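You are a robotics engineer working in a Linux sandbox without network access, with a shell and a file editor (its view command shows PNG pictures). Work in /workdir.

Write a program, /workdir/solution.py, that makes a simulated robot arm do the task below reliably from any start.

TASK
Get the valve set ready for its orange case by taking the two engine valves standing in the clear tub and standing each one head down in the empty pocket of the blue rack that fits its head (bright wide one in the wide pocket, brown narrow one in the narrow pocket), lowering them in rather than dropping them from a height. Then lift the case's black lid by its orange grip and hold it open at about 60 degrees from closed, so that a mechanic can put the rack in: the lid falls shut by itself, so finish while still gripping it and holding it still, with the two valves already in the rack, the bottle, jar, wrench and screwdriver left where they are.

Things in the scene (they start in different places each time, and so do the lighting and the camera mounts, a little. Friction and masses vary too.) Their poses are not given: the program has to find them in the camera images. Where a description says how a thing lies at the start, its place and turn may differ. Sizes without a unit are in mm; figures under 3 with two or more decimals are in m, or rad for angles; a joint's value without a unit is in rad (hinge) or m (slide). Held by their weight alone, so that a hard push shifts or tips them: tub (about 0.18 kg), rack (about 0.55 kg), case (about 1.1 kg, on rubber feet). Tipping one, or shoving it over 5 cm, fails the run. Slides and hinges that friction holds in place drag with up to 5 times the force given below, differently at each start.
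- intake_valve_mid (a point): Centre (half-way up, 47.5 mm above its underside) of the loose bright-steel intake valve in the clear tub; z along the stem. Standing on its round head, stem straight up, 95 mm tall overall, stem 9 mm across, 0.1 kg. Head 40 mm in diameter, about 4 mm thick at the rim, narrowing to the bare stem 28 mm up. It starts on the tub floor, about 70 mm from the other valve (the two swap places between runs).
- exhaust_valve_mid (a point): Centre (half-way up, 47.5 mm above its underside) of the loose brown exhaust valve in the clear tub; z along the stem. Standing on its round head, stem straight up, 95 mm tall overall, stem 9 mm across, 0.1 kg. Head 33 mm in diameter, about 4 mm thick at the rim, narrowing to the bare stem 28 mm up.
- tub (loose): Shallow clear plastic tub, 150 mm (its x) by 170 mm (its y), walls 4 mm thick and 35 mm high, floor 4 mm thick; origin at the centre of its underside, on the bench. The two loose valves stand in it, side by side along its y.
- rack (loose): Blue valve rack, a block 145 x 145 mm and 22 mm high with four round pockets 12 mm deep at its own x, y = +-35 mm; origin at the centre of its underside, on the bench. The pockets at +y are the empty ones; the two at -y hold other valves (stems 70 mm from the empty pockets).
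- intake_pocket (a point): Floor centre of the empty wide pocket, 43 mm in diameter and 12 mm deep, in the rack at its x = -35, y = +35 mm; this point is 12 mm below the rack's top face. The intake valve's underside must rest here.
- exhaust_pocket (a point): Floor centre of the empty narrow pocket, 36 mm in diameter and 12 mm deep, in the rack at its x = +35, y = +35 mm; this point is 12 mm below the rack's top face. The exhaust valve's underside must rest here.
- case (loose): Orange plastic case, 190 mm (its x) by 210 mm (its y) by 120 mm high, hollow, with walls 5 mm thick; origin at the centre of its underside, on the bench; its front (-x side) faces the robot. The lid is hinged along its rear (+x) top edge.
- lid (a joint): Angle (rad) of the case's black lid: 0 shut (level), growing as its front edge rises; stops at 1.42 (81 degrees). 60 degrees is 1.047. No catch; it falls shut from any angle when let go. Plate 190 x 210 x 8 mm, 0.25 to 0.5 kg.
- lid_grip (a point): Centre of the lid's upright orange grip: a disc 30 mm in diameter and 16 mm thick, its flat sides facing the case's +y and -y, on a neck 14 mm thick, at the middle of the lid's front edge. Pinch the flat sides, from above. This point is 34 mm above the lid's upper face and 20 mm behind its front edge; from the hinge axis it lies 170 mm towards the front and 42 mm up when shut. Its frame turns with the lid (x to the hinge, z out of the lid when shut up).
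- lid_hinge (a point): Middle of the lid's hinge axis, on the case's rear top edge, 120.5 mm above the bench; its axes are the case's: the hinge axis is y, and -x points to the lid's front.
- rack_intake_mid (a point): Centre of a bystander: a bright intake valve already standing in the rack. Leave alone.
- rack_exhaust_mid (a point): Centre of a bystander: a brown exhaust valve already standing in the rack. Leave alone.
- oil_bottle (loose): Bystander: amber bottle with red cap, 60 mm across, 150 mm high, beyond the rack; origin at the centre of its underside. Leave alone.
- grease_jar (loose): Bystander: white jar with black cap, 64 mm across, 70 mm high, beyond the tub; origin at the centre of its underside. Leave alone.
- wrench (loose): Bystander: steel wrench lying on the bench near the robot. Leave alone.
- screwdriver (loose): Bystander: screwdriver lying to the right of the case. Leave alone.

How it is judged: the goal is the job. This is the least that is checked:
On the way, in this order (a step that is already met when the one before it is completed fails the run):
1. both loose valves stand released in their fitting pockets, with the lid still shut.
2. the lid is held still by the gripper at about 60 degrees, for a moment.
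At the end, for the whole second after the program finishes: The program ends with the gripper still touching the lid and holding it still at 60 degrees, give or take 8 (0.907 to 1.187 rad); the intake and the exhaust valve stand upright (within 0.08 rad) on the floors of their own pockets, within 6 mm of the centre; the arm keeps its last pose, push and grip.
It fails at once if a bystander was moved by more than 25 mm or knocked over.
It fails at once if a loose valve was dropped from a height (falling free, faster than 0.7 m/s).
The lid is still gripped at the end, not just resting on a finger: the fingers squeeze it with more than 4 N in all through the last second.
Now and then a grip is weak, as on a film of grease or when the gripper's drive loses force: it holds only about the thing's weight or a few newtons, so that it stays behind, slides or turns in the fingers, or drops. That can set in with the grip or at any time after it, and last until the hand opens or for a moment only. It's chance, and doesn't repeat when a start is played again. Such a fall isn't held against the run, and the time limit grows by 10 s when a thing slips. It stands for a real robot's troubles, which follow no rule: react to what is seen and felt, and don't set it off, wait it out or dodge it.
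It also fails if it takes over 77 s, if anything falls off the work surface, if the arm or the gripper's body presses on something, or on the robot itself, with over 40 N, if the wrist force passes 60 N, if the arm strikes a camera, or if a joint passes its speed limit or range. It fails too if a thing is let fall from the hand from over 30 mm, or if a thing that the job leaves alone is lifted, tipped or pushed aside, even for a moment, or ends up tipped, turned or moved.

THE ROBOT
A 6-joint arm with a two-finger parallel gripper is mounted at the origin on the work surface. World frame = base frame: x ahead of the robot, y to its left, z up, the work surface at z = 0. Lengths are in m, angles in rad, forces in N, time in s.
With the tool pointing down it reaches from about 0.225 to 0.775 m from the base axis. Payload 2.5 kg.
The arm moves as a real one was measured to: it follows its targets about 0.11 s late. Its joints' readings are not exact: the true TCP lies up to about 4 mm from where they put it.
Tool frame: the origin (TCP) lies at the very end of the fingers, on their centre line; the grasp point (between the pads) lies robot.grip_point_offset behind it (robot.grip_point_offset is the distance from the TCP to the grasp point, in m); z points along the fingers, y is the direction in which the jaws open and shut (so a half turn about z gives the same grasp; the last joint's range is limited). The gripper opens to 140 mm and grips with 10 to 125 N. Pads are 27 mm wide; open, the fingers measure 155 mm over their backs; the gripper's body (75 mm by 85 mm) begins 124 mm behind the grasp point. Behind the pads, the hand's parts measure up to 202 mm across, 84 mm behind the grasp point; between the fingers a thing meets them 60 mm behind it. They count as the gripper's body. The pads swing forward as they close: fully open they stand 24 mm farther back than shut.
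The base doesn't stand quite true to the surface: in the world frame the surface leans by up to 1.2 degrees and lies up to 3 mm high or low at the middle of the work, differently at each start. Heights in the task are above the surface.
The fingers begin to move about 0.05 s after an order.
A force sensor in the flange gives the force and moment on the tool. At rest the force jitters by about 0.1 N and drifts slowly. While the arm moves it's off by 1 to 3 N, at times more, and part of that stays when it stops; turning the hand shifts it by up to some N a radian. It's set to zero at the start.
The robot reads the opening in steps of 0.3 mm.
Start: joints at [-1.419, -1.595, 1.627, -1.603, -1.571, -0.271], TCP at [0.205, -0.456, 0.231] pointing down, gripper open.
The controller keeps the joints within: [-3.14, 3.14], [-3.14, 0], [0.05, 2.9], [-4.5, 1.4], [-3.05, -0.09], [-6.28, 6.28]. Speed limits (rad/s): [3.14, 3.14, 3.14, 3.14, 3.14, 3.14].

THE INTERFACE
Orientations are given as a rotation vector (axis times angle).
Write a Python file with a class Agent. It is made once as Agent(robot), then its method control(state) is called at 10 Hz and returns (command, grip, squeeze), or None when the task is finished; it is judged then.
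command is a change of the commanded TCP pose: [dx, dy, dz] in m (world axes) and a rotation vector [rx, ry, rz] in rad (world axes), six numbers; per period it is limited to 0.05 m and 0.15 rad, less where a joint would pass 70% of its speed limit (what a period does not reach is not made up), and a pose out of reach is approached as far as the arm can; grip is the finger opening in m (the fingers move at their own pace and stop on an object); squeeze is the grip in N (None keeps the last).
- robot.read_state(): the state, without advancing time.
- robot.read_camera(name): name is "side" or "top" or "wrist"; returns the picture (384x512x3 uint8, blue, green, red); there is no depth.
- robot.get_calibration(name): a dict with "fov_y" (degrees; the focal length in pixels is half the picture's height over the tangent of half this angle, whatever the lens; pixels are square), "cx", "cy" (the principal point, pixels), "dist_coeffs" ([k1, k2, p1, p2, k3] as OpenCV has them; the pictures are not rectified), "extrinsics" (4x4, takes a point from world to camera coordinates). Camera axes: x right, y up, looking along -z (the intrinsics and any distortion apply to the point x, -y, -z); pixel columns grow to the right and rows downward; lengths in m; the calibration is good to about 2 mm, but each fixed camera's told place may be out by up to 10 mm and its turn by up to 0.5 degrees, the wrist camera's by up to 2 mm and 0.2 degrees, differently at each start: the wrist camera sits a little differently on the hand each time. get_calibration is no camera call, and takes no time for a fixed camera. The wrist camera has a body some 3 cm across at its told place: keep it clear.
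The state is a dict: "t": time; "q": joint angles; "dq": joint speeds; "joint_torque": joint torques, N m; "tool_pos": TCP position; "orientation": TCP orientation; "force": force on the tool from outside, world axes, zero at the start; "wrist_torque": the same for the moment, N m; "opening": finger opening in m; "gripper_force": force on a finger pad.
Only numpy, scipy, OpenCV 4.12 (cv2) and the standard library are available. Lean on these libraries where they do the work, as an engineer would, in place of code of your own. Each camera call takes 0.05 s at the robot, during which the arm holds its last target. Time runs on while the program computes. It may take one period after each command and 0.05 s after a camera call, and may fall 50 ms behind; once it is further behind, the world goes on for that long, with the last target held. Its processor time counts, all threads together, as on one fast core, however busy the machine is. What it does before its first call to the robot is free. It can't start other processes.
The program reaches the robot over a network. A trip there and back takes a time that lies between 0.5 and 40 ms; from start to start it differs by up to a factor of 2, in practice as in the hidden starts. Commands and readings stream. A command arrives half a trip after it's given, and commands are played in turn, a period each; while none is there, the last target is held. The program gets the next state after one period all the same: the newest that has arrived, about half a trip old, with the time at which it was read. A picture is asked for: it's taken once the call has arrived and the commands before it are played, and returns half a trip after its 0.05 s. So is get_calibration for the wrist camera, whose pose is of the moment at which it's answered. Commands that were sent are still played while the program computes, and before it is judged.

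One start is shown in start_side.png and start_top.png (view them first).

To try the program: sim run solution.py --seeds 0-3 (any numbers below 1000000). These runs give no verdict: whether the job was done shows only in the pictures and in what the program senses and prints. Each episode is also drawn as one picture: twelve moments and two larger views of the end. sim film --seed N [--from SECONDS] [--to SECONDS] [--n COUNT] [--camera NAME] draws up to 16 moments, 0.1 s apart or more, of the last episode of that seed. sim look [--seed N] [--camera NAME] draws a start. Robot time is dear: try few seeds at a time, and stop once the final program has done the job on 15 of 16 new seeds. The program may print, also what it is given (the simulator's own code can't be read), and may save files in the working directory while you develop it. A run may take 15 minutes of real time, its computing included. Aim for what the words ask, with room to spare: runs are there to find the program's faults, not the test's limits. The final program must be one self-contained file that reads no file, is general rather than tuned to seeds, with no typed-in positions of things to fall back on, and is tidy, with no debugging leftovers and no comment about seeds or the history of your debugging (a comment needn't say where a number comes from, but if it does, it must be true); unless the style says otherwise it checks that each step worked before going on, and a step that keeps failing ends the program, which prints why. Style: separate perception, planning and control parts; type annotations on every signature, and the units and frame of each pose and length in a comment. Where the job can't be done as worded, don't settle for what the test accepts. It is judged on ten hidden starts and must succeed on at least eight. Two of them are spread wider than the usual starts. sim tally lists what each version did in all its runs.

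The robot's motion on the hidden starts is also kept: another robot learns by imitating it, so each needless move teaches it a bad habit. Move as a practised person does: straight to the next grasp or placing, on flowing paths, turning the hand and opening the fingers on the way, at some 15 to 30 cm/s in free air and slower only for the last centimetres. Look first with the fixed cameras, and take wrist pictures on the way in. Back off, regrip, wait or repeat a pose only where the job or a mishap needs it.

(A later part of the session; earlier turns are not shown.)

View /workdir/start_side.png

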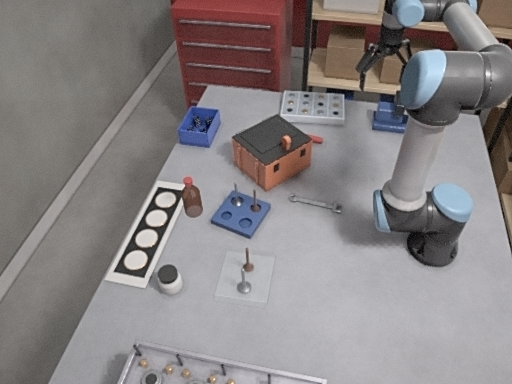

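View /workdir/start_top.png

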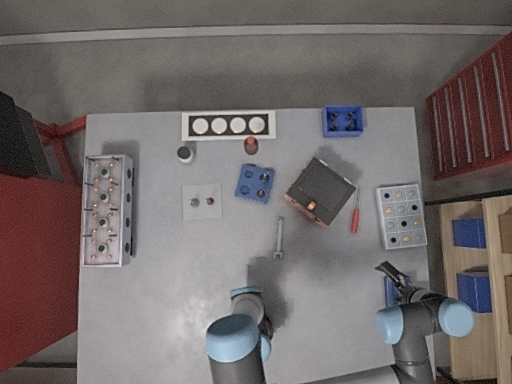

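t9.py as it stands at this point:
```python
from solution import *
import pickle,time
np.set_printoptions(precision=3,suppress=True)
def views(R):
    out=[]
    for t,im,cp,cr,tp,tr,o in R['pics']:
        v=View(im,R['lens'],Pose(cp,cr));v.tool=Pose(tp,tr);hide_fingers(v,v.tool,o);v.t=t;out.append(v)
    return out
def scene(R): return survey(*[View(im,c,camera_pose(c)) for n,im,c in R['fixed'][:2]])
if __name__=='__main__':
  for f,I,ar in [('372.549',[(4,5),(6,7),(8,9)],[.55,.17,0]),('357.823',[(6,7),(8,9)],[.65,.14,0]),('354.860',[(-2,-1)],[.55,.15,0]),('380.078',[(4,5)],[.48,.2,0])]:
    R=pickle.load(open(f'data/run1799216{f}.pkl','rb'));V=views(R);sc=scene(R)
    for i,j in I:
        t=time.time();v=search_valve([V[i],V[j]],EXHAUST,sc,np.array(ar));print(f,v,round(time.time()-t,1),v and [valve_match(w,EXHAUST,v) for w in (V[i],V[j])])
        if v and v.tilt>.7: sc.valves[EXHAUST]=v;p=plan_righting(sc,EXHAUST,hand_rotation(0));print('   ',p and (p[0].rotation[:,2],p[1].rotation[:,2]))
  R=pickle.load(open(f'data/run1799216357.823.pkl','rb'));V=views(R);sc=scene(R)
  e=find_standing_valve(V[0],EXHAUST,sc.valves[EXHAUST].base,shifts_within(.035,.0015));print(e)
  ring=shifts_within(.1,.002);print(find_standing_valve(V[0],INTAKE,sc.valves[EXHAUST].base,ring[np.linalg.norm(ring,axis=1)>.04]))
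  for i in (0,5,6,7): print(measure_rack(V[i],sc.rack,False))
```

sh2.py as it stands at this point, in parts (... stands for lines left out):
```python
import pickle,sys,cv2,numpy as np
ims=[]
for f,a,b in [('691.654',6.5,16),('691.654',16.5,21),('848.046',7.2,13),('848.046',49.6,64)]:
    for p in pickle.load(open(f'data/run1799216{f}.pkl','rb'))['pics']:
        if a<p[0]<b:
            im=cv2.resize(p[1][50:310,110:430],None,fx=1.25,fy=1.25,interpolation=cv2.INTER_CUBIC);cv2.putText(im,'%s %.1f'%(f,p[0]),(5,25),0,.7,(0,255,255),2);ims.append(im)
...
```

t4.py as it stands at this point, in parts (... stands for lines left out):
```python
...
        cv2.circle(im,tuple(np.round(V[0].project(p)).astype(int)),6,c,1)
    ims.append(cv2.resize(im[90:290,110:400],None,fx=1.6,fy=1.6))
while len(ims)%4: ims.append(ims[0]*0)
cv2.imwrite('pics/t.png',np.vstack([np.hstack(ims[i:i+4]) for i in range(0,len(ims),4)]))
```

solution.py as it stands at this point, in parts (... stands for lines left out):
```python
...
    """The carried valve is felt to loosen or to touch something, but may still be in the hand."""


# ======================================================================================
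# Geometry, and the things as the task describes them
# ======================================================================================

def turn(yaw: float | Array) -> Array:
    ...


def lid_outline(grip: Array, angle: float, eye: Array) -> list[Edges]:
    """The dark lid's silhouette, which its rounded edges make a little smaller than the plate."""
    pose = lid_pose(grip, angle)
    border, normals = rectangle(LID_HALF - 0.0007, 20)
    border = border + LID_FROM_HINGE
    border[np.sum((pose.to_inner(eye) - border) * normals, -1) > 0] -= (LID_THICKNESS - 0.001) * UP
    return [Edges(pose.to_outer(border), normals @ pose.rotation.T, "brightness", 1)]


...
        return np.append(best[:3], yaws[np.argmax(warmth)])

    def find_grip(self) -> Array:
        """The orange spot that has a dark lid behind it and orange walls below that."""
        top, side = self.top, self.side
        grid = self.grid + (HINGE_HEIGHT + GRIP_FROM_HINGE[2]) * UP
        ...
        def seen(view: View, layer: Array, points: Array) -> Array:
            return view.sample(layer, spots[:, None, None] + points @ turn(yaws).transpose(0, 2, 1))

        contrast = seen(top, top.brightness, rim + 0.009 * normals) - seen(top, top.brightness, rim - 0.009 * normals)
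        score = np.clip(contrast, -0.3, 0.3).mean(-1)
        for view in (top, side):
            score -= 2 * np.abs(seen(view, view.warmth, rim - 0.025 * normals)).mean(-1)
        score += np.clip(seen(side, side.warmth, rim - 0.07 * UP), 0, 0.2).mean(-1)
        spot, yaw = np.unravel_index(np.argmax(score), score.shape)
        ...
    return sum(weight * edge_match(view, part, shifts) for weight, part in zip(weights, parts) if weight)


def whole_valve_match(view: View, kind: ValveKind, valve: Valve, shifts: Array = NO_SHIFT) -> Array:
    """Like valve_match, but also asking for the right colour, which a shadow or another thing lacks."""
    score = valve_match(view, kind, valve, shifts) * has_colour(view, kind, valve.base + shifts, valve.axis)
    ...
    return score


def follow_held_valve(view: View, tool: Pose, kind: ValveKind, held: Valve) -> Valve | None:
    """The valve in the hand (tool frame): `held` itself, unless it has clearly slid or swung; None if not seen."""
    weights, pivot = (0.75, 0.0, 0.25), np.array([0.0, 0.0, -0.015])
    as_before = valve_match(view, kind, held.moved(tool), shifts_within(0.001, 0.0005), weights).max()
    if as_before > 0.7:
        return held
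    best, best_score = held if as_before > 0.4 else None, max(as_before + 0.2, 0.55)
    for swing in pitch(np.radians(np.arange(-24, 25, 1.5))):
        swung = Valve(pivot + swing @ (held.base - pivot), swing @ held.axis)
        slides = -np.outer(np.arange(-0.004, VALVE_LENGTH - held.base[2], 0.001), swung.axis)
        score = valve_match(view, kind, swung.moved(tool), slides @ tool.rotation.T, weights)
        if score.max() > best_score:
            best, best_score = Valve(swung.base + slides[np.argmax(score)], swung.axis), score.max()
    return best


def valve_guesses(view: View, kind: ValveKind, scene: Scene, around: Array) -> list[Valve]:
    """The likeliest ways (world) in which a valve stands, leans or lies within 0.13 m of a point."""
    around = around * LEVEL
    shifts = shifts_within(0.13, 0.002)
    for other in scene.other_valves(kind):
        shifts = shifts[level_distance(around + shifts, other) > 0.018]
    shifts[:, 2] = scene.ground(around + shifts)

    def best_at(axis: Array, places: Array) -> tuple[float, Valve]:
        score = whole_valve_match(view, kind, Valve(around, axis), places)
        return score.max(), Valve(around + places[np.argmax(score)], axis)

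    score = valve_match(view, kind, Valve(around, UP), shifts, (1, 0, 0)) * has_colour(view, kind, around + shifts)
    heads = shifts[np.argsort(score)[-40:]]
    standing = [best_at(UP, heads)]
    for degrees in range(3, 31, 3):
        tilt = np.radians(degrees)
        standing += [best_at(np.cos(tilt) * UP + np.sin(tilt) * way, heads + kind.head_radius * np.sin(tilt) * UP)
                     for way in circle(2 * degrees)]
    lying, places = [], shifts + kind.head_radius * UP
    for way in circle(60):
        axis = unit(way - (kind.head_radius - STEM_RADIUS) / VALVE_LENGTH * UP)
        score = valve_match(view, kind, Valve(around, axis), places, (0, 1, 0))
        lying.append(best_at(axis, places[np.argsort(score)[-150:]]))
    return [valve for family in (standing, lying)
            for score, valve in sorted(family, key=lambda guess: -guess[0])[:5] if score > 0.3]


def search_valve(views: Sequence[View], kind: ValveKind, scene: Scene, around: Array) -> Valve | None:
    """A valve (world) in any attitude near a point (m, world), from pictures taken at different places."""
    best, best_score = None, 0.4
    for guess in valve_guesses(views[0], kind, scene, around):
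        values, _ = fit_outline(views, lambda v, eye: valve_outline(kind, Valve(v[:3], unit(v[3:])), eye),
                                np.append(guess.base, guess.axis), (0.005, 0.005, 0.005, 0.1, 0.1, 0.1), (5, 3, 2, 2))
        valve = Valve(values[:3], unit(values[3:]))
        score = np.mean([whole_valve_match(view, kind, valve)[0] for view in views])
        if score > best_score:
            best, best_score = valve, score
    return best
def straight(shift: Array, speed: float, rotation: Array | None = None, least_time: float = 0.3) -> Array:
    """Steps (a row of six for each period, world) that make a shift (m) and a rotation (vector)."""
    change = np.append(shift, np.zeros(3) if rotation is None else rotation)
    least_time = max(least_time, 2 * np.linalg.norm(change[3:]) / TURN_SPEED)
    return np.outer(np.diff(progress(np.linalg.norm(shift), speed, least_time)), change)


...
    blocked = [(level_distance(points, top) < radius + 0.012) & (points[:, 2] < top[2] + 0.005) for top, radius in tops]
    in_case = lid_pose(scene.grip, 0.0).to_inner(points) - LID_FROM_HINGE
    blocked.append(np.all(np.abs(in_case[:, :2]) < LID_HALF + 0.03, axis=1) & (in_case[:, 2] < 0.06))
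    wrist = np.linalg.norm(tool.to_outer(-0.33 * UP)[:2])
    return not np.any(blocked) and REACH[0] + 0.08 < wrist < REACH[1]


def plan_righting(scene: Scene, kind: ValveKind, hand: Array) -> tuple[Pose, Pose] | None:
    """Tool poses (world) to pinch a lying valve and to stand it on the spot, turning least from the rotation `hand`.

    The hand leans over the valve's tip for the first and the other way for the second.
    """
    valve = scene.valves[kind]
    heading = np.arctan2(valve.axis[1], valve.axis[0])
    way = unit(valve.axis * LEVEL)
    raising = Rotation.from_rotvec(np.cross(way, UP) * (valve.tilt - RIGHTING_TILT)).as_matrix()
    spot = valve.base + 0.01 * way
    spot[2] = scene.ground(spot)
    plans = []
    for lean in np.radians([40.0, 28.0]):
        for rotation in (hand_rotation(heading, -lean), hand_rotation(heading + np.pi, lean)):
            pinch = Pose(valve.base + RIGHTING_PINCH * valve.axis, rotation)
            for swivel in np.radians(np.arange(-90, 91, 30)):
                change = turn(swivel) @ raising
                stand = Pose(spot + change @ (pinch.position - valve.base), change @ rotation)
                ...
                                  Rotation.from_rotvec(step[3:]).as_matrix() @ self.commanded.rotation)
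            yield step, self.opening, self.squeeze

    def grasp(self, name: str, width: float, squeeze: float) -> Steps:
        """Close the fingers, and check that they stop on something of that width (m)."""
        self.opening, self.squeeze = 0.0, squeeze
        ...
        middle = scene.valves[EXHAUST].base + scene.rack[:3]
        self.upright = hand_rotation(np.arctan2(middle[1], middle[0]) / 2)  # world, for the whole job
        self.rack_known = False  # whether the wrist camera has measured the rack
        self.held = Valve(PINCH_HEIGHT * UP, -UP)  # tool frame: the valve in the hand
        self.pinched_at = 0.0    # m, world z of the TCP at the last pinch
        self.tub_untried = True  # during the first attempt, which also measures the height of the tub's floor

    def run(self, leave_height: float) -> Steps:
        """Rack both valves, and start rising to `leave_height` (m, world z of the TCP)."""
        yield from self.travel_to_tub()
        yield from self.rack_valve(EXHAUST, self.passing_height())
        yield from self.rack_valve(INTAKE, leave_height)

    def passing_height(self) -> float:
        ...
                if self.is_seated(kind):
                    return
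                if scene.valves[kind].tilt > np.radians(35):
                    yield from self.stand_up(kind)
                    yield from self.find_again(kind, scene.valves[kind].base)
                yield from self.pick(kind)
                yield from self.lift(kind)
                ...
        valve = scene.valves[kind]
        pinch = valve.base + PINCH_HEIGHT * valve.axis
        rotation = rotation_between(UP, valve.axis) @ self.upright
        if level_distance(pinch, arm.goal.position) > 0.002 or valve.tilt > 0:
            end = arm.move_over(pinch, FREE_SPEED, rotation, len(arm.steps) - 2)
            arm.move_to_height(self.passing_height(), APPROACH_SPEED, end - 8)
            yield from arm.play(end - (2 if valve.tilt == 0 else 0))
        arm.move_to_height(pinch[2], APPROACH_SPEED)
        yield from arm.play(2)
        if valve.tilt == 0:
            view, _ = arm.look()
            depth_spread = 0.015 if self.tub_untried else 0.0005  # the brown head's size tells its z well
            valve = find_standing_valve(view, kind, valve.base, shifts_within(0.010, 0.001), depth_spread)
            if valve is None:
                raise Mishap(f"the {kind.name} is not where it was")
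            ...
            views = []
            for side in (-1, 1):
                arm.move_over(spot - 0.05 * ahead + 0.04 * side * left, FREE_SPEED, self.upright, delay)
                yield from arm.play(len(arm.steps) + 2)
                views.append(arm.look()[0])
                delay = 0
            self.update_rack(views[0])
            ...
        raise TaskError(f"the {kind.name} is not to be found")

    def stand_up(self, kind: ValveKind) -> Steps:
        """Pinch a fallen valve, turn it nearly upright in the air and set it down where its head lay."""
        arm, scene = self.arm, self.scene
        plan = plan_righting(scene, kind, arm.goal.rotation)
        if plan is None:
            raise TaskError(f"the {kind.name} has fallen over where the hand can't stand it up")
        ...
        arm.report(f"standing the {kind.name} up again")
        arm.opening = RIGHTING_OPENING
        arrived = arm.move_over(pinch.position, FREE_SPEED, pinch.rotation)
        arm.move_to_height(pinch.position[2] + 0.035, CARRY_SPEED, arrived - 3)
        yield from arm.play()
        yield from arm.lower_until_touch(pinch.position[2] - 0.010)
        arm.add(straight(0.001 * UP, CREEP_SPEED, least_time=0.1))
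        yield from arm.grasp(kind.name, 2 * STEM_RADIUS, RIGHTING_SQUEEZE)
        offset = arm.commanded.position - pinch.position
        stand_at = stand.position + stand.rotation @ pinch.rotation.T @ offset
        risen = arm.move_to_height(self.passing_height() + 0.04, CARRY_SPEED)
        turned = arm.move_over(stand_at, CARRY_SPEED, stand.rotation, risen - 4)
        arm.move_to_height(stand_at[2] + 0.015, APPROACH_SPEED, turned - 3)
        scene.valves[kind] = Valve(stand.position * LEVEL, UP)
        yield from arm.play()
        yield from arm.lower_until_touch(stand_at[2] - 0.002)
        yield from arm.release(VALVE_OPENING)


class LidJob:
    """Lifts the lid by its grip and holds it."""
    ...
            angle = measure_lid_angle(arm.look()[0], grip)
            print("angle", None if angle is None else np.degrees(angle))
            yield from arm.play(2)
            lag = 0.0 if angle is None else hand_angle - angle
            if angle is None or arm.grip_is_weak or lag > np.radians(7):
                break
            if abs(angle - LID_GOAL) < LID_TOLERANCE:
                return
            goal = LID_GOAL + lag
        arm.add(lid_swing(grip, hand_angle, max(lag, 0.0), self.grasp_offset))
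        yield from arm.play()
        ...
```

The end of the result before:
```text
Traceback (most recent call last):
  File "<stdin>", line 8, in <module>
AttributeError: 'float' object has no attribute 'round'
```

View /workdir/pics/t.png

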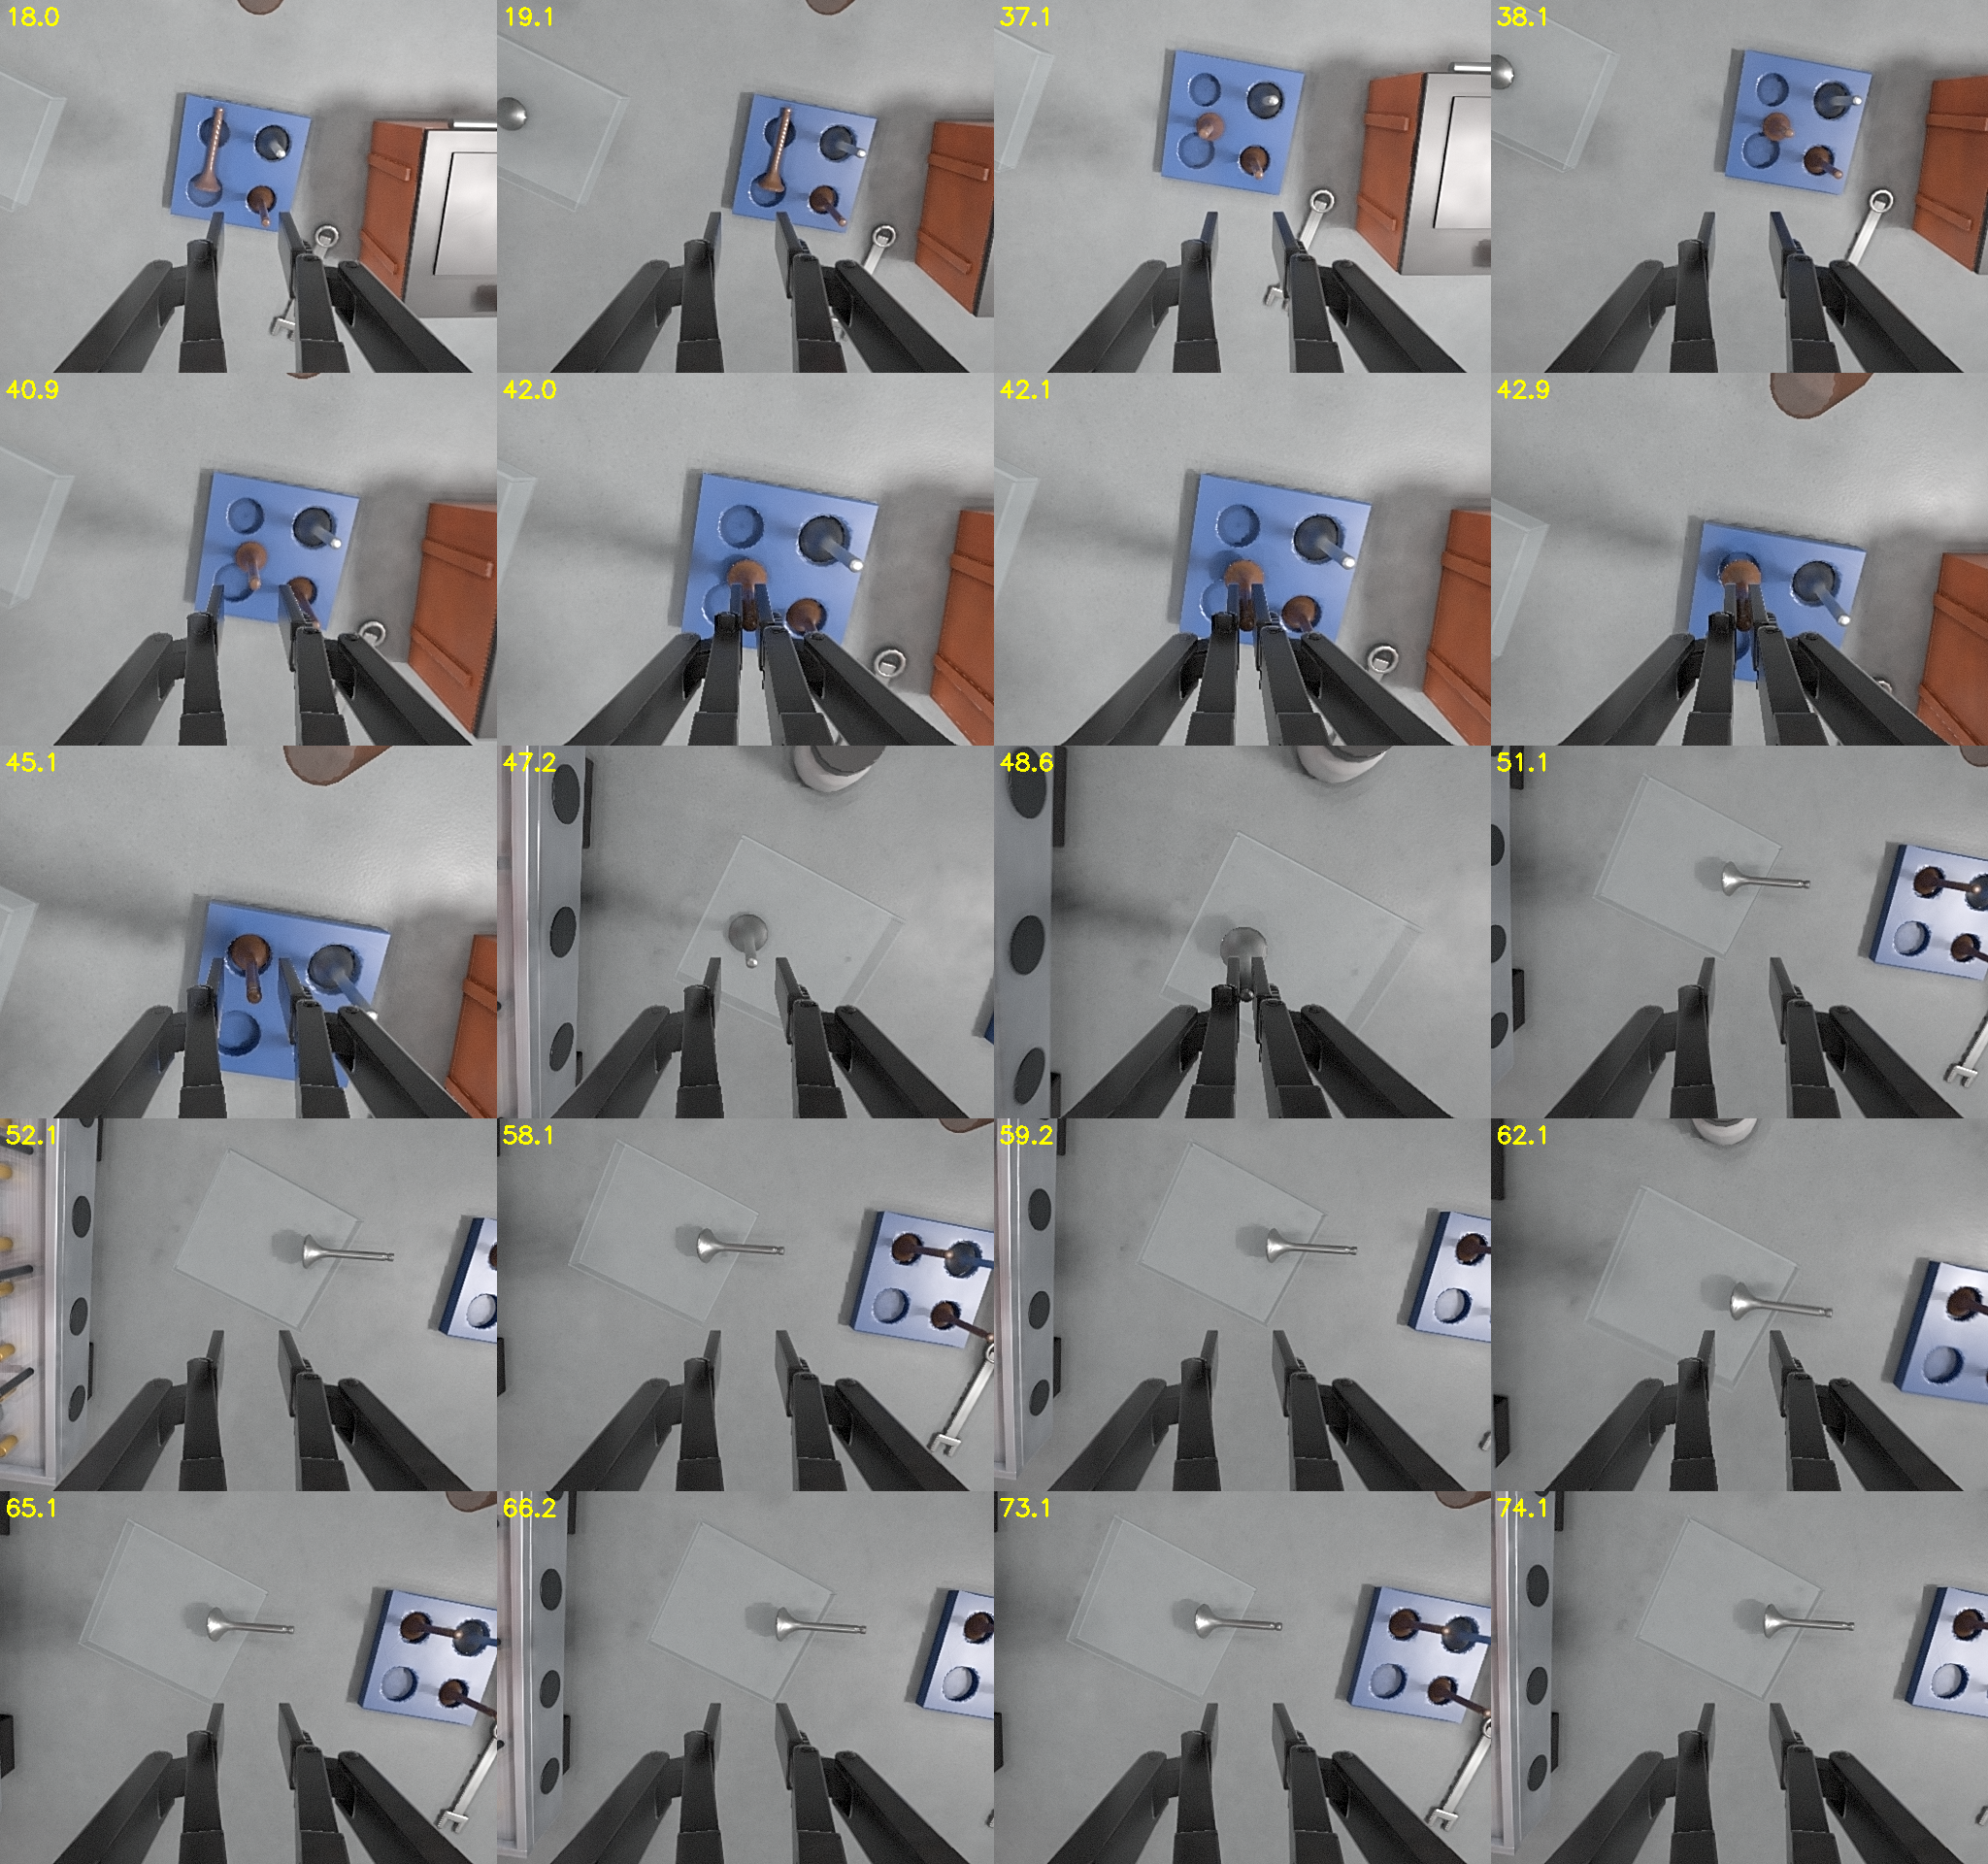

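```bash
cd /workdir; python3 t4.py 30 > a.txt; python3 - <<'E'
s=open('solution.py').read()
def rep(a,b):
    global s
    assert s.count(a)==1,(s.count(a),a)
    s=s.replace(a,b)
def between(a,b,new):
    global s
    i=s.index(a);j=s.index(b,i); s=s[:i]+new+s[j:]
between("def follow_held_valve","# ======================================================================================\n# Planning",'''def follow_held_valve(view: View, tool: Pose, kind: ValveKind, held: Valve) -> Valve | None:
    """The valve in the hand (tool frame): `held` itself, unless it has clearly slid out; None if it's not seen."""
    valve, weights = held.moved(tool), (0.7, 0.0, 0.3)
    as_before = valve_match(view, kind, valve, shifts_within(0.001, 0.0005), weights).max()
    slides = -np.arange(0.003, VALVE_LENGTH - held.base[2] - 0.008, 0.001)[:, None]
    score = valve_match(view, kind, valve, slides * valve.axis, weights) \\
        * has_colour(view, kind, valve.base + slides * valve.axis)
    if score.max() > max(as_before + 0.2, 0.6):
        return Valve(held.base + slides[np.argmax(score)] * held.axis, held.axis)
    return held if as_before > 0.4 else None


def valve_guesses(view: View, kind: ValveKind, scene: Scene, around: Array) -> list[Valve]:
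    """The likeliest ways (world) in which a valve stands, leans or lies within 0.12 m of a point."""
    around = around * LEVEL
    shifts = shifts_within(0.12, 0.002)
    for other in scene.other_valves(kind):
        shifts = shifts[level_distance(around + shifts, other) > 0.018]
    shifts[:, 2] = scene.ground(around + shifts)

    def best_at(tilt: float, way: Array, places: Array) -> tuple[float, Valve]:
        valve = Valve(around + kind.head_radius * np.sin(tilt) * UP, np.cos(tilt) * UP + np.sin(tilt) * way)
        if len(places) > 200:
            places = places[np.argsort(stem_match(view, valve, places))[-200:]]
        score = whole_valve_match(view, kind, valve, places)
        return score.max(), Valve(valve.base + places[np.argmax(score)], valve.axis)

    heads = shifts[np.argsort(valve_match(view, kind, Valve(around, UP), shifts, (1, 0, 0)))[-80:]]
    flat = np.pi / 2 + (kind.head_radius - STEM_RADIUS) / VALVE_LENGTH
    families = [
        [best_at(np.radians(tilt), way, heads) for tilt in range(0, 31, 3) for way in circle(2 * tilt + 1)],
        [best_at(np.radians(65), way, shifts) for way in circle(60)],  # stem propped on an edge
        [best_at(flat, way, shifts) for way in circle(60)],
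    ]
    return [valve for family in families for score, valve in sorted(family, key=lambda guess: -guess[0])[:4]
            if score > 0.25]


def search_valve(views: Sequence[View], kind: ValveKind, scene: Scene, around: Array) -> Valve | None:
    """A valve (world) in any attitude near a point (m, world), from pictures taken at different places."""
    best, best_score = None, 0.45
    for guess in valve_guesses(views[0], kind, scene, around):
        for spans in ((3, 2, 2), (8, 5, 3, 2)):
            values, _ = fit_outline(views, lambda v, eye: valve_outline(kind, Valve(v[:3], unit(v[3:])), eye),
                                    np.append(guess.base, guess.axis), (0.005, 0.005, 0.005, 0.15, 0.15, 0.15), spans)
            valve = Valve(values[:3], unit(values[3:]))
            score = np.mean([whole_valve_match(view, kind, valve)[0] for view in views])
            if score > best_score:
                best, best_score = valve, score
    return best


''')
between("def whole_valve_match","def follow_held_valve",'''def stem_match(view: View, valve: Valve, shifts: Array) -> Array:
    """How clearly (0 to 1) a narrow streak, lighter or darker than both its sides, runs along the stem at each shift."""
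    spine = valve.base + np.outer(np.linspace(NECK_HEIGHT, VALVE_LENGTH - 0.005, 6), valve.axis)
    aside = 1.8 * STEM_RADIUS * unit(np.cross(valve.axis, view.pose.position - valve.base))
    left, middle, right = (view.sample(view.brightness, spine + side * aside + shifts[:, None]) for side in (-1, 0, 1))
    return np.clip(np.maximum(np.minimum(left, right) - middle, middle - np.maximum(left, right)) / 0.12, 0, 1).mean(1)


def whole_valve_match(view: View, kind: ValveKind, valve: Valve, shifts: Array = NO_SHIFT) -> Array:
    """Like valve_match, but also asking for the right colour, which a shadow or another thing lacks."""
    score = valve_match(view, kind, valve, shifts, (0.35, 0.5, 0.15))
    if kind.brown:
        spine = valve.base + np.outer(np.linspace(0.005, VALVE_LENGTH - 0.005, 12), valve.axis)
        score *= np.clip(view.sample(view.warmth, spine + shifts[:, None]) / 0.05, 0.3, 1).mean(1)
    return score * has_colour(view, kind, valve.base + shifts, valve.axis)


''')
# lid edges of either sign
rep('''    return [Edges(pose.to_outer(border), normals @ pose.rotation.T, "brightness", 1)]''','''    return [Edges(pose.to_outer(border), normals @ pose.rotation.T)]''')
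rep('''"""The dark lid's silhouette, which its rounded edges make a little smaller than the plate."""''','''"""The lid's silhouette, a little smaller than the plate as its edges are round; glare can make it light."""''')
rep('''        contrast = seen(top, top.brightness, rim + 0.009 * normals) - seen(top, top.brightness, rim - 0.009 * normals)
        score = np.clip(contrast, -0.3, 0.3).mean(-1)
        for view in (top, side):
''','''        score = 0.0
        for view in (top, side):
            outside, inside = (seen(view, view.brightness, rim + offset * normals) for offset in (0.009, -0.009))
            score += np.minimum(np.abs(outside - inside), 0.3).mean(-1) * (1.0 if view is top else 0.3)
''')
rep("that has a dark lid behind it","that has a plain lid behind it")
rep('''            lag = 0.0 if angle is None else hand_angle - angle
            if angle is None or arm.grip_is_weak or lag > np.radians(7):
                break
            if abs(angle - LID_GOAL) < LID_TOLERANCE:
                return
''','''            if angle is None:
                arm.report("the open lid can't be made out; going by the hand's position")
                angle = hand_angle
            lag = hand_angle - angle
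            if arm.grip_is_weak or lag > np.radians(7):
                break
            if abs(angle - LID_GOAL) < LID_TOLERANCE:
                return
''')
# turning speed, resync
rep('''    least_time = max(least_time, 2 * np.linalg.norm(change[3:]) / TURN_SPEED)
    return np.outer(np.diff(progress(np.linalg.norm(shift), speed, least_time)), change)''','''    length = max(np.linalg.norm(shift), np.linalg.norm(change[3:]) * speed / TURN_SPEED)
    return np.outer(np.diff(progress(length, speed, least_time)), change)''')
rep('''    def grasp(self''','''    def settle(self) -> Steps:
        """Finish the moves, let the arm catch up, and allow for any part of them that was out of its reach."""
        yield from self.play(len(self.steps) + 3)
        self.commanded = tool_pose(self.state)

    def grasp(self''')
rep('''                yield from arm.play(len(arm.steps) + 2)
                views.append''','''                yield from arm.settle()
                views.append''')
# righting at the valve's first place
between("    wrist = np.linalg.norm(tool.to_outer(-0.33","def plan_righting",'''    wrist = tool.to_outer(-depths[-1] * UP)
    tall = [(lid_pose(scene.grip, 0.0).to_outer(LID_FROM_HINGE), np.linalg.norm(LID_HALF)), *scene.bystanders]
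    blocked.append([np.linalg.norm(np.append(max(level_distance(wrist, top) - radius, 0), wrist[2] - top[2])) < 0.19
                    for top, radius in tall])  # the arm's last links reach that far from the wrist
    return not any(np.any(test) for test in blocked) and REACH[0] + 0.1 < np.linalg.norm(wrist[:2]) < REACH[1] - 0.02


''')
rep('''def plan_righting(scene: Scene, kind: ValveKind, hand: Array) -> tuple[Pose, Pose] | None:
    """Tool poses (world) to pinch a lying valve and to stand it on the spot, turning least from the rotation `hand`.

    The hand leans over the valve's tip for the first and the other way for the second.
''','''def plan_righting(scene: Scene, kind: ValveKind, spot: Array, hand: Array) -> tuple[Pose, Pose] | None:
    """Tool poses (world) to pinch a lying valve and to stand it on a spot (m, world).

    The hand leans over the valve's tip for the first and away from the stem for the second.
    Of the plans that fit, the one that turns least from the rotation `hand` is taken.
''')
rep('''    spot = valve.base + 0.01 * way
    spot[2] = scene.ground(spot)
''','')
rep("for lean in np.radians([40.0, 28.0]):","for lean in (valve.tilt - RIGHTING_TILT) / 2 - np.radians([4.0, 16.0]):")
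rep("np.arange(-90, 91, 30)","np.arange(-120, 121, 30)")
rep("plan_righting(scene, kind, arm.goal.rotation)","plan_righting(scene, kind, self.first_places[kind] * LEVEL + scene.tub_floor * UP, arm.goal.rotation)")
rep("set it down where its head lay","set it down where it first stood")
rep('''        yield from self.travel_to_tub()
''','''        yield from self.travel_to_tub()
        self.first_places = {kind: valve.base for kind, valve in self.scene.valves.items()}
''')
rep("        self.held = Valve(PINCH","        self.first_places: dict[ValveKind, Array] = {}  # m, world: where the valves stood in the tub\n        self.held = Valve(PINCH")
rep('''        arm.move_to_height(pinch.position[2] + 0.035, CARRY_SPEED, arrived - 3)
        yield from arm.play()
''','''        arm.move_to_height(pinch.position[2] + 0.025, CARRY_SPEED, arrived - 3)
        yield from arm.settle()
''')
rep('''        risen = arm.move_to_height(self.passing_height() + 0.04, CARRY_SPEED)
        turned = arm.move_over(stand_at, CARRY_SPEED, stand.rotation, risen - 4)
        arm.move_to_height(stand_at[2] + 0.015, APPROACH_SPEED, turned - 3)
        scene.valves[kind] = Valve(stand.position * LEVEL, UP)
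        yield from arm.play()
''','''        risen = arm.move_to_height(self.passing_height() + RIGHTING_PINCH, CARRY_SPEED)
        turned = arm.move_over(stand_at, CARRY_SPEED, stand.rotation, risen - 3)
        arm.move_to_height(stand_at[2] + 0.015, CARRY_SPEED, turned - 2)
        yield from arm.settle()
        scene.valves[kind] = Valve(self.first_places[kind], UP)
''')
rep('''                    yield from self.stand_up(kind)
                    yield from self.find_again(kind, scene.valves[kind].base)
''','''                    yield from self.stand_up(kind)
''')
rep('''        yield from arm.lower_until_touch(stand_at[2] - 0.002)
        yield from arm.release(VALVE_OPENING)
''','''        yield from arm.lower_until_touch(stand_at[2] - 0.002)
        yield from arm.release(VALVE_OPENING)
        arm.move_to_height(self.passing_height() + 0.02, CARRY_SPEED)
''')
rep('''        if level_distance(pinch, arm.goal.position) > 0.002 or valve.tilt > 0:''','''        if level_distance(pinch, arm.goal.position) > 0.002 or not np.allclose(rotation, arm.goal.rotation, atol=0.01):''')
rep("arm.move_to_height(self.passing_height(), APPROACH_SPEED, end - 8)\n            yield","arm.move_to_height(self.passing_height(), APPROACH_SPEED, end - 6)\n            yield")
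rep("find_standing_valve(view, kind, valve.base, shifts_within(0.010, 0.001), depth_spread)","find_standing_valve(view, kind, valve.base, shifts_within(0.012, 0.001), depth_spread)")
open('solution.py','w').write(s)
E
python3 t4.py 30 > b.txt; paste a.txt b.txt | awk '{print}' | cut -c1-170
cat > t11.py <<'E'
from t9 import *
import glob
def pair(f,t,kind,ar):
    R=pickle.load(open(f'data/run1799216{f}.pkl','rb'));V=views(R);sc=scene(R)
    i=int(np.argmin([abs(v.t-t) for v in V]));sc.rack=measure_rack(V[i],sc.rack,False) if measure_rack(V[i],sc.rack,False) is not None else sc.rack
    sc.valves={};t0=time.time();v=search_valve(V[i:i+2],kind,sc,np.array(ar));print(f,t,v,round(time.time()-t0,1),v and [whole_valve_match(w,kind,v) for w in V[i:i+2]])
    im=cv2.resize(V[i].image,None,fx=2,fy=2,interpolation=cv2.INTER_CUBIC)
    if v:
        for e in valve_outline(kind,v,V[i].pose.position):
            for p in V[i].project(e.points): cv2.circle(im,tuple(np.round(p*2+.5).astype(int)),1,(0,255,255),-1)
    c=np.clip((V[i].project(v.base+.04*v.axis if v else np.array(ar))*2).astype(int),160,[860,600]);return im[c[1]-160:c[1]+160,c[0]-160:c[0]+160]
ims=[pair('848.046',51.1,INTAKE,[.53,.24,0]),pair('848.046',58.1,INTAKE,[.53,.24,0]),pair('848.046',18,EXHAUST,[.53,.03,0]),pair('848.046',37.1,EXHAUST,[.53,.03,0]),pair('691.654',9.7,EXHAUST,[.6,.14,0]),
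pair('747.420',7.3,EXHAUST,[.55,.16,0]),pair('730.723',45.2,INTAKE,[.62,.09,0]),pair('730.723',8.3,EXHAUST,[.63,.15,0]),pair('750.347',44.9,INTAKE,[.45,.23,0]),pair('372.549',7.4,EXHAUST,[.55,.17,0])]
cv2.imwrite('pics/t.png',np.vstack([np.hstack(ims[:5]),np.hstack(ims[5:])]))
E
python3 t11.py
```

View /workdir/pics/t.png

```text
[0.597 0.004 0.023 0.208] [ 0.422 -0.236  0.163 -0.   ] 0.27	[0.597 0.004 0.023 0.208] [ 0.422 -0.236  0.163  0.001] 0.25
[0.552 0.179 0.023 0.279] [ 0.541 -0.129  0.162 -0.007] 0.26	[0.552 0.179 0.023 0.279] [ 0.541 -0.129  0.162 -0.007] 0.25
[ 0.537  0.018  0.022 -0.218] [ 0.487 -0.274  0.162 -0.219] 0.25	[ 0.537  0.018  0.022 -0.218] [ 0.487 -0.274  0.162 -0.22 ] 0.24
[ 0.58   0.03   0.022 -0.075] [ 0.486 -0.222  0.161 -0.089] 0.25	[ 0.58   0.03   0.022 -0.075] [ 0.486 -0.222  0.161 -0.089] 0.24
[ 0.653  0.118  0.022 -0.269] [ 0.519 -0.279  0.163 -0.21 ] 0.24	[ 0.653  0.118  0.022 -0.269] [ 0.52  -0.279  0.163 -0.21 ] 0.25
[0.444 0.096 0.022 0.275] [ 0.471 -0.143  0.163 -0.229] 0.24	[0.444 0.096 0.022 0.275] [ 0.472 -0.143  0.163 -0.23 ] 0.24
[ 0.46   0.     0.023 -0.129] [ 0.443 -0.231  0.162 -0.735] 0.24	[ 0.46   0.     0.023 -0.129] [ 0.443 -0.231  0.162 -0.735] 0.23
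[ 0.477 -0.017  0.022  0.302] [ 0.443 -0.245  0.162 -0.209] 0.26	[ 0.477 -0.017  0.022  0.302] [ 0.443 -0.246  0.162 -0.209] 0.25
[ 0.468  0.061  0.022 -0.155] [ 0.402 -0.227  0.162  0.012] 0.24	[ 0.468  0.061  0.022 -0.155] [ 0.402 -0.227  0.162  0.012] 0.24
[ 0.633  0.112  0.022 -0.117] [ 0.469 -0.32   0.163 -0.238] 0.25	[ 0.633  0.112  0.022 -0.117] [ 0.469 -0.32   0.163 -0.239] 0.26
[0.444 0.101 0.022 0.107] [ 0.414 -0.204  0.162  0.358] 0.24	[0.444 0.101 0.022 0.107] [ 0.414 -0.204  0.162  0.358] 0.25
[ 0.622  0.172  0.022 -0.221] [ 0.501 -0.204  0.162  0.042] 0.24	[ 0.622  0.172  0.022 -0.221] [ 0.501 -0.204  0.162  0.042] 0.26
[ 0.469  0.084  0.022 -0.023] [ 0.512 -0.144  0.162  0.321] 0.26	[ 0.469  0.084  0.022 -0.023] [ 0.512 -0.144  0.162  0.321] 0.25
[ 0.478 -0.03   0.022 -0.163] [ 0.444 -0.253  0.163 -0.183] 0.24	[ 0.478 -0.03   0.022 -0.163] [ 0.444 -0.253  0.163 -0.186] 0.27
[ 0.64  -0.013  0.023  0.016] [ 0.494 -0.275  0.163  0.201] 0.26	[ 0.64  -0.013  0.023  0.016] [ 0.494 -0.275  0.163  0.202] 0.26
[ 0.477 -0.017  0.022  0.302] [ 0.443 -0.245  0.162 -0.209] 0.25	[ 0.477 -0.017  0.022  0.302] [ 0.443 -0.246  0.162 -0.209] 0.24
[ 0.653  0.118  0.022 -0.269] [ 0.519 -0.279  0.163 -0.21 ] 0.25	[ 0.653  0.118  0.022 -0.269] [ 0.52  -0.279  0.163 -0.21 ] 0.25
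[ 0.468  0.061  0.022 -0.155] [ 0.402 -0.227  0.162  0.012] 0.27	[ 0.468  0.061  0.022 -0.155] [ 0.402 -0.227  0.162  0.012] 0.22
[ 0.633  0.112  0.022 -0.117] [ 0.469 -0.32   0.163 -0.238] 0.26	[ 0.633  0.112  0.022 -0.117] [ 0.469 -0.32   0.163 -0.239] 0.25
[ 0.544  0.013  0.022 -0.04 ] [ 0.465 -0.268  0.163  0.133] 0.25	[ 0.544  0.013  0.022 -0.04 ] [ 0.465 -0.269  0.163  0.134] 0.26
[ 0.664  0.011  0.022 -0.066] [ 0.48  -0.276  0.163 -0.374] 0.24	[ 0.664  0.011  0.022 -0.066] [ 0.481 -0.279  0.162 -0.386] 0.24
[0.602 0.06  0.023 0.191] [ 0.492 -0.226  0.163 -0.086] 0.24	[0.602 0.06  0.023 0.191] [ 0.492 -0.226  0.163 -0.086] 0.23
[0.526 0.064 0.022 0.143] [ 0.476 -0.209  0.162  0.145] 0.24	[0.526 0.064 0.022 0.143] [ 0.476 -0.209  0.162  0.145] 0.24
[0.564 0.09  0.023 0.096] [ 0.468 -0.173  0.164 -0.143] 0.25	[0.564 0.09  0.023 0.096] [ 0.468 -0.173  0.164 -0.143] 0.24
[ 0.664  0.011  0.022 -0.066] [ 0.48  -0.276  0.163 -0.374] 0.24	[ 0.664  0.011  0.022 -0.066] [ 0.481 -0.279  0.162 -0.386] 0.24
[0.602 0.06  0.023 0.191] [ 0.492 -0.226  0.163 -0.086] 0.23	[0.602 0.06  0.023 0.191] [ 0.492 -0.226  0.163 -0.086] 0.25
[0.526 0.064 0.022 0.143] [ 0.476 -0.209  0.162  0.145] 0.24	[0.526 0.064 0.022 0.143] [ 0.476 -0.209  0.162  0.145] 0.23
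[ 0.544  0.013  0.022 -0.04 ] [ 0.465 -0.268  0.163  0.133] 0.24	[ 0.544  0.013  0.022 -0.04 ] [ 0.465 -0.269  0.163  0.134] 0.24
848.046 51.1 Valve(base=array([0.543, 0.275, 0.034]), axis=array([ 0.064, -0.98 , -0.186])) 2.2 [array([0.718]), array([0.826])]
848.046 58.1 Valve(base=array([0.542, 0.272, 0.025]), axis=array([ 0.099, -0.9  ,  0.424])) 2.4 [array([0.887]), array([0.809])]
848.046 18 Valve(base=array([0.507, 0.032, 0.04 ]), axis=array([ 0.997,  0.05 , -0.056])) 2.5 [array([0.539]), array([0.442])]
848.046 37.1 Valve(base=array([0.532, 0.027, 0.017]), axis=array([-0.012, -0.006,  1.   ])) 3.1 [array([0.85]), array([0.538])]
691.654 9.7 Valve(base=array([0.596, 0.137, 0.022]), axis=array([0.032, 0.008, 0.999])) 2.6 [array([0.945]), array([0.])]
747.420 7.3 Valve(base=array([0.534, 0.158, 0.019]), axis=array([0.949, 0.07 , 0.307])) 3.3 [array([0.682]), array([0.524])]
730.723 45.2 Valve(base=array([0.62 , 0.09 , 0.027]), axis=array([ 0.992, -0.101, -0.075])) 3.0 [array([0.727]), array([0.842])]
730.723 8.3 Valve(base=array([0.629, 0.161, 0.015]), axis=array([ 0.202, -0.963,  0.177])) 4.1 [array([0.635]), array([0.758])]
750.347 44.9 Valve(base=array([0.444, 0.24 , 0.002]), axis=array([-0.002,  0.006,  1.   ])) 3.2 [array([0.985]), array([0.887])]
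372.549 7.4 Valve(base=array([0.539, 0.162, 0.027]), axis=array([ 0.999,  0.024, -0.024])) 3.0 [array([0.656]), array([0.698])]
```

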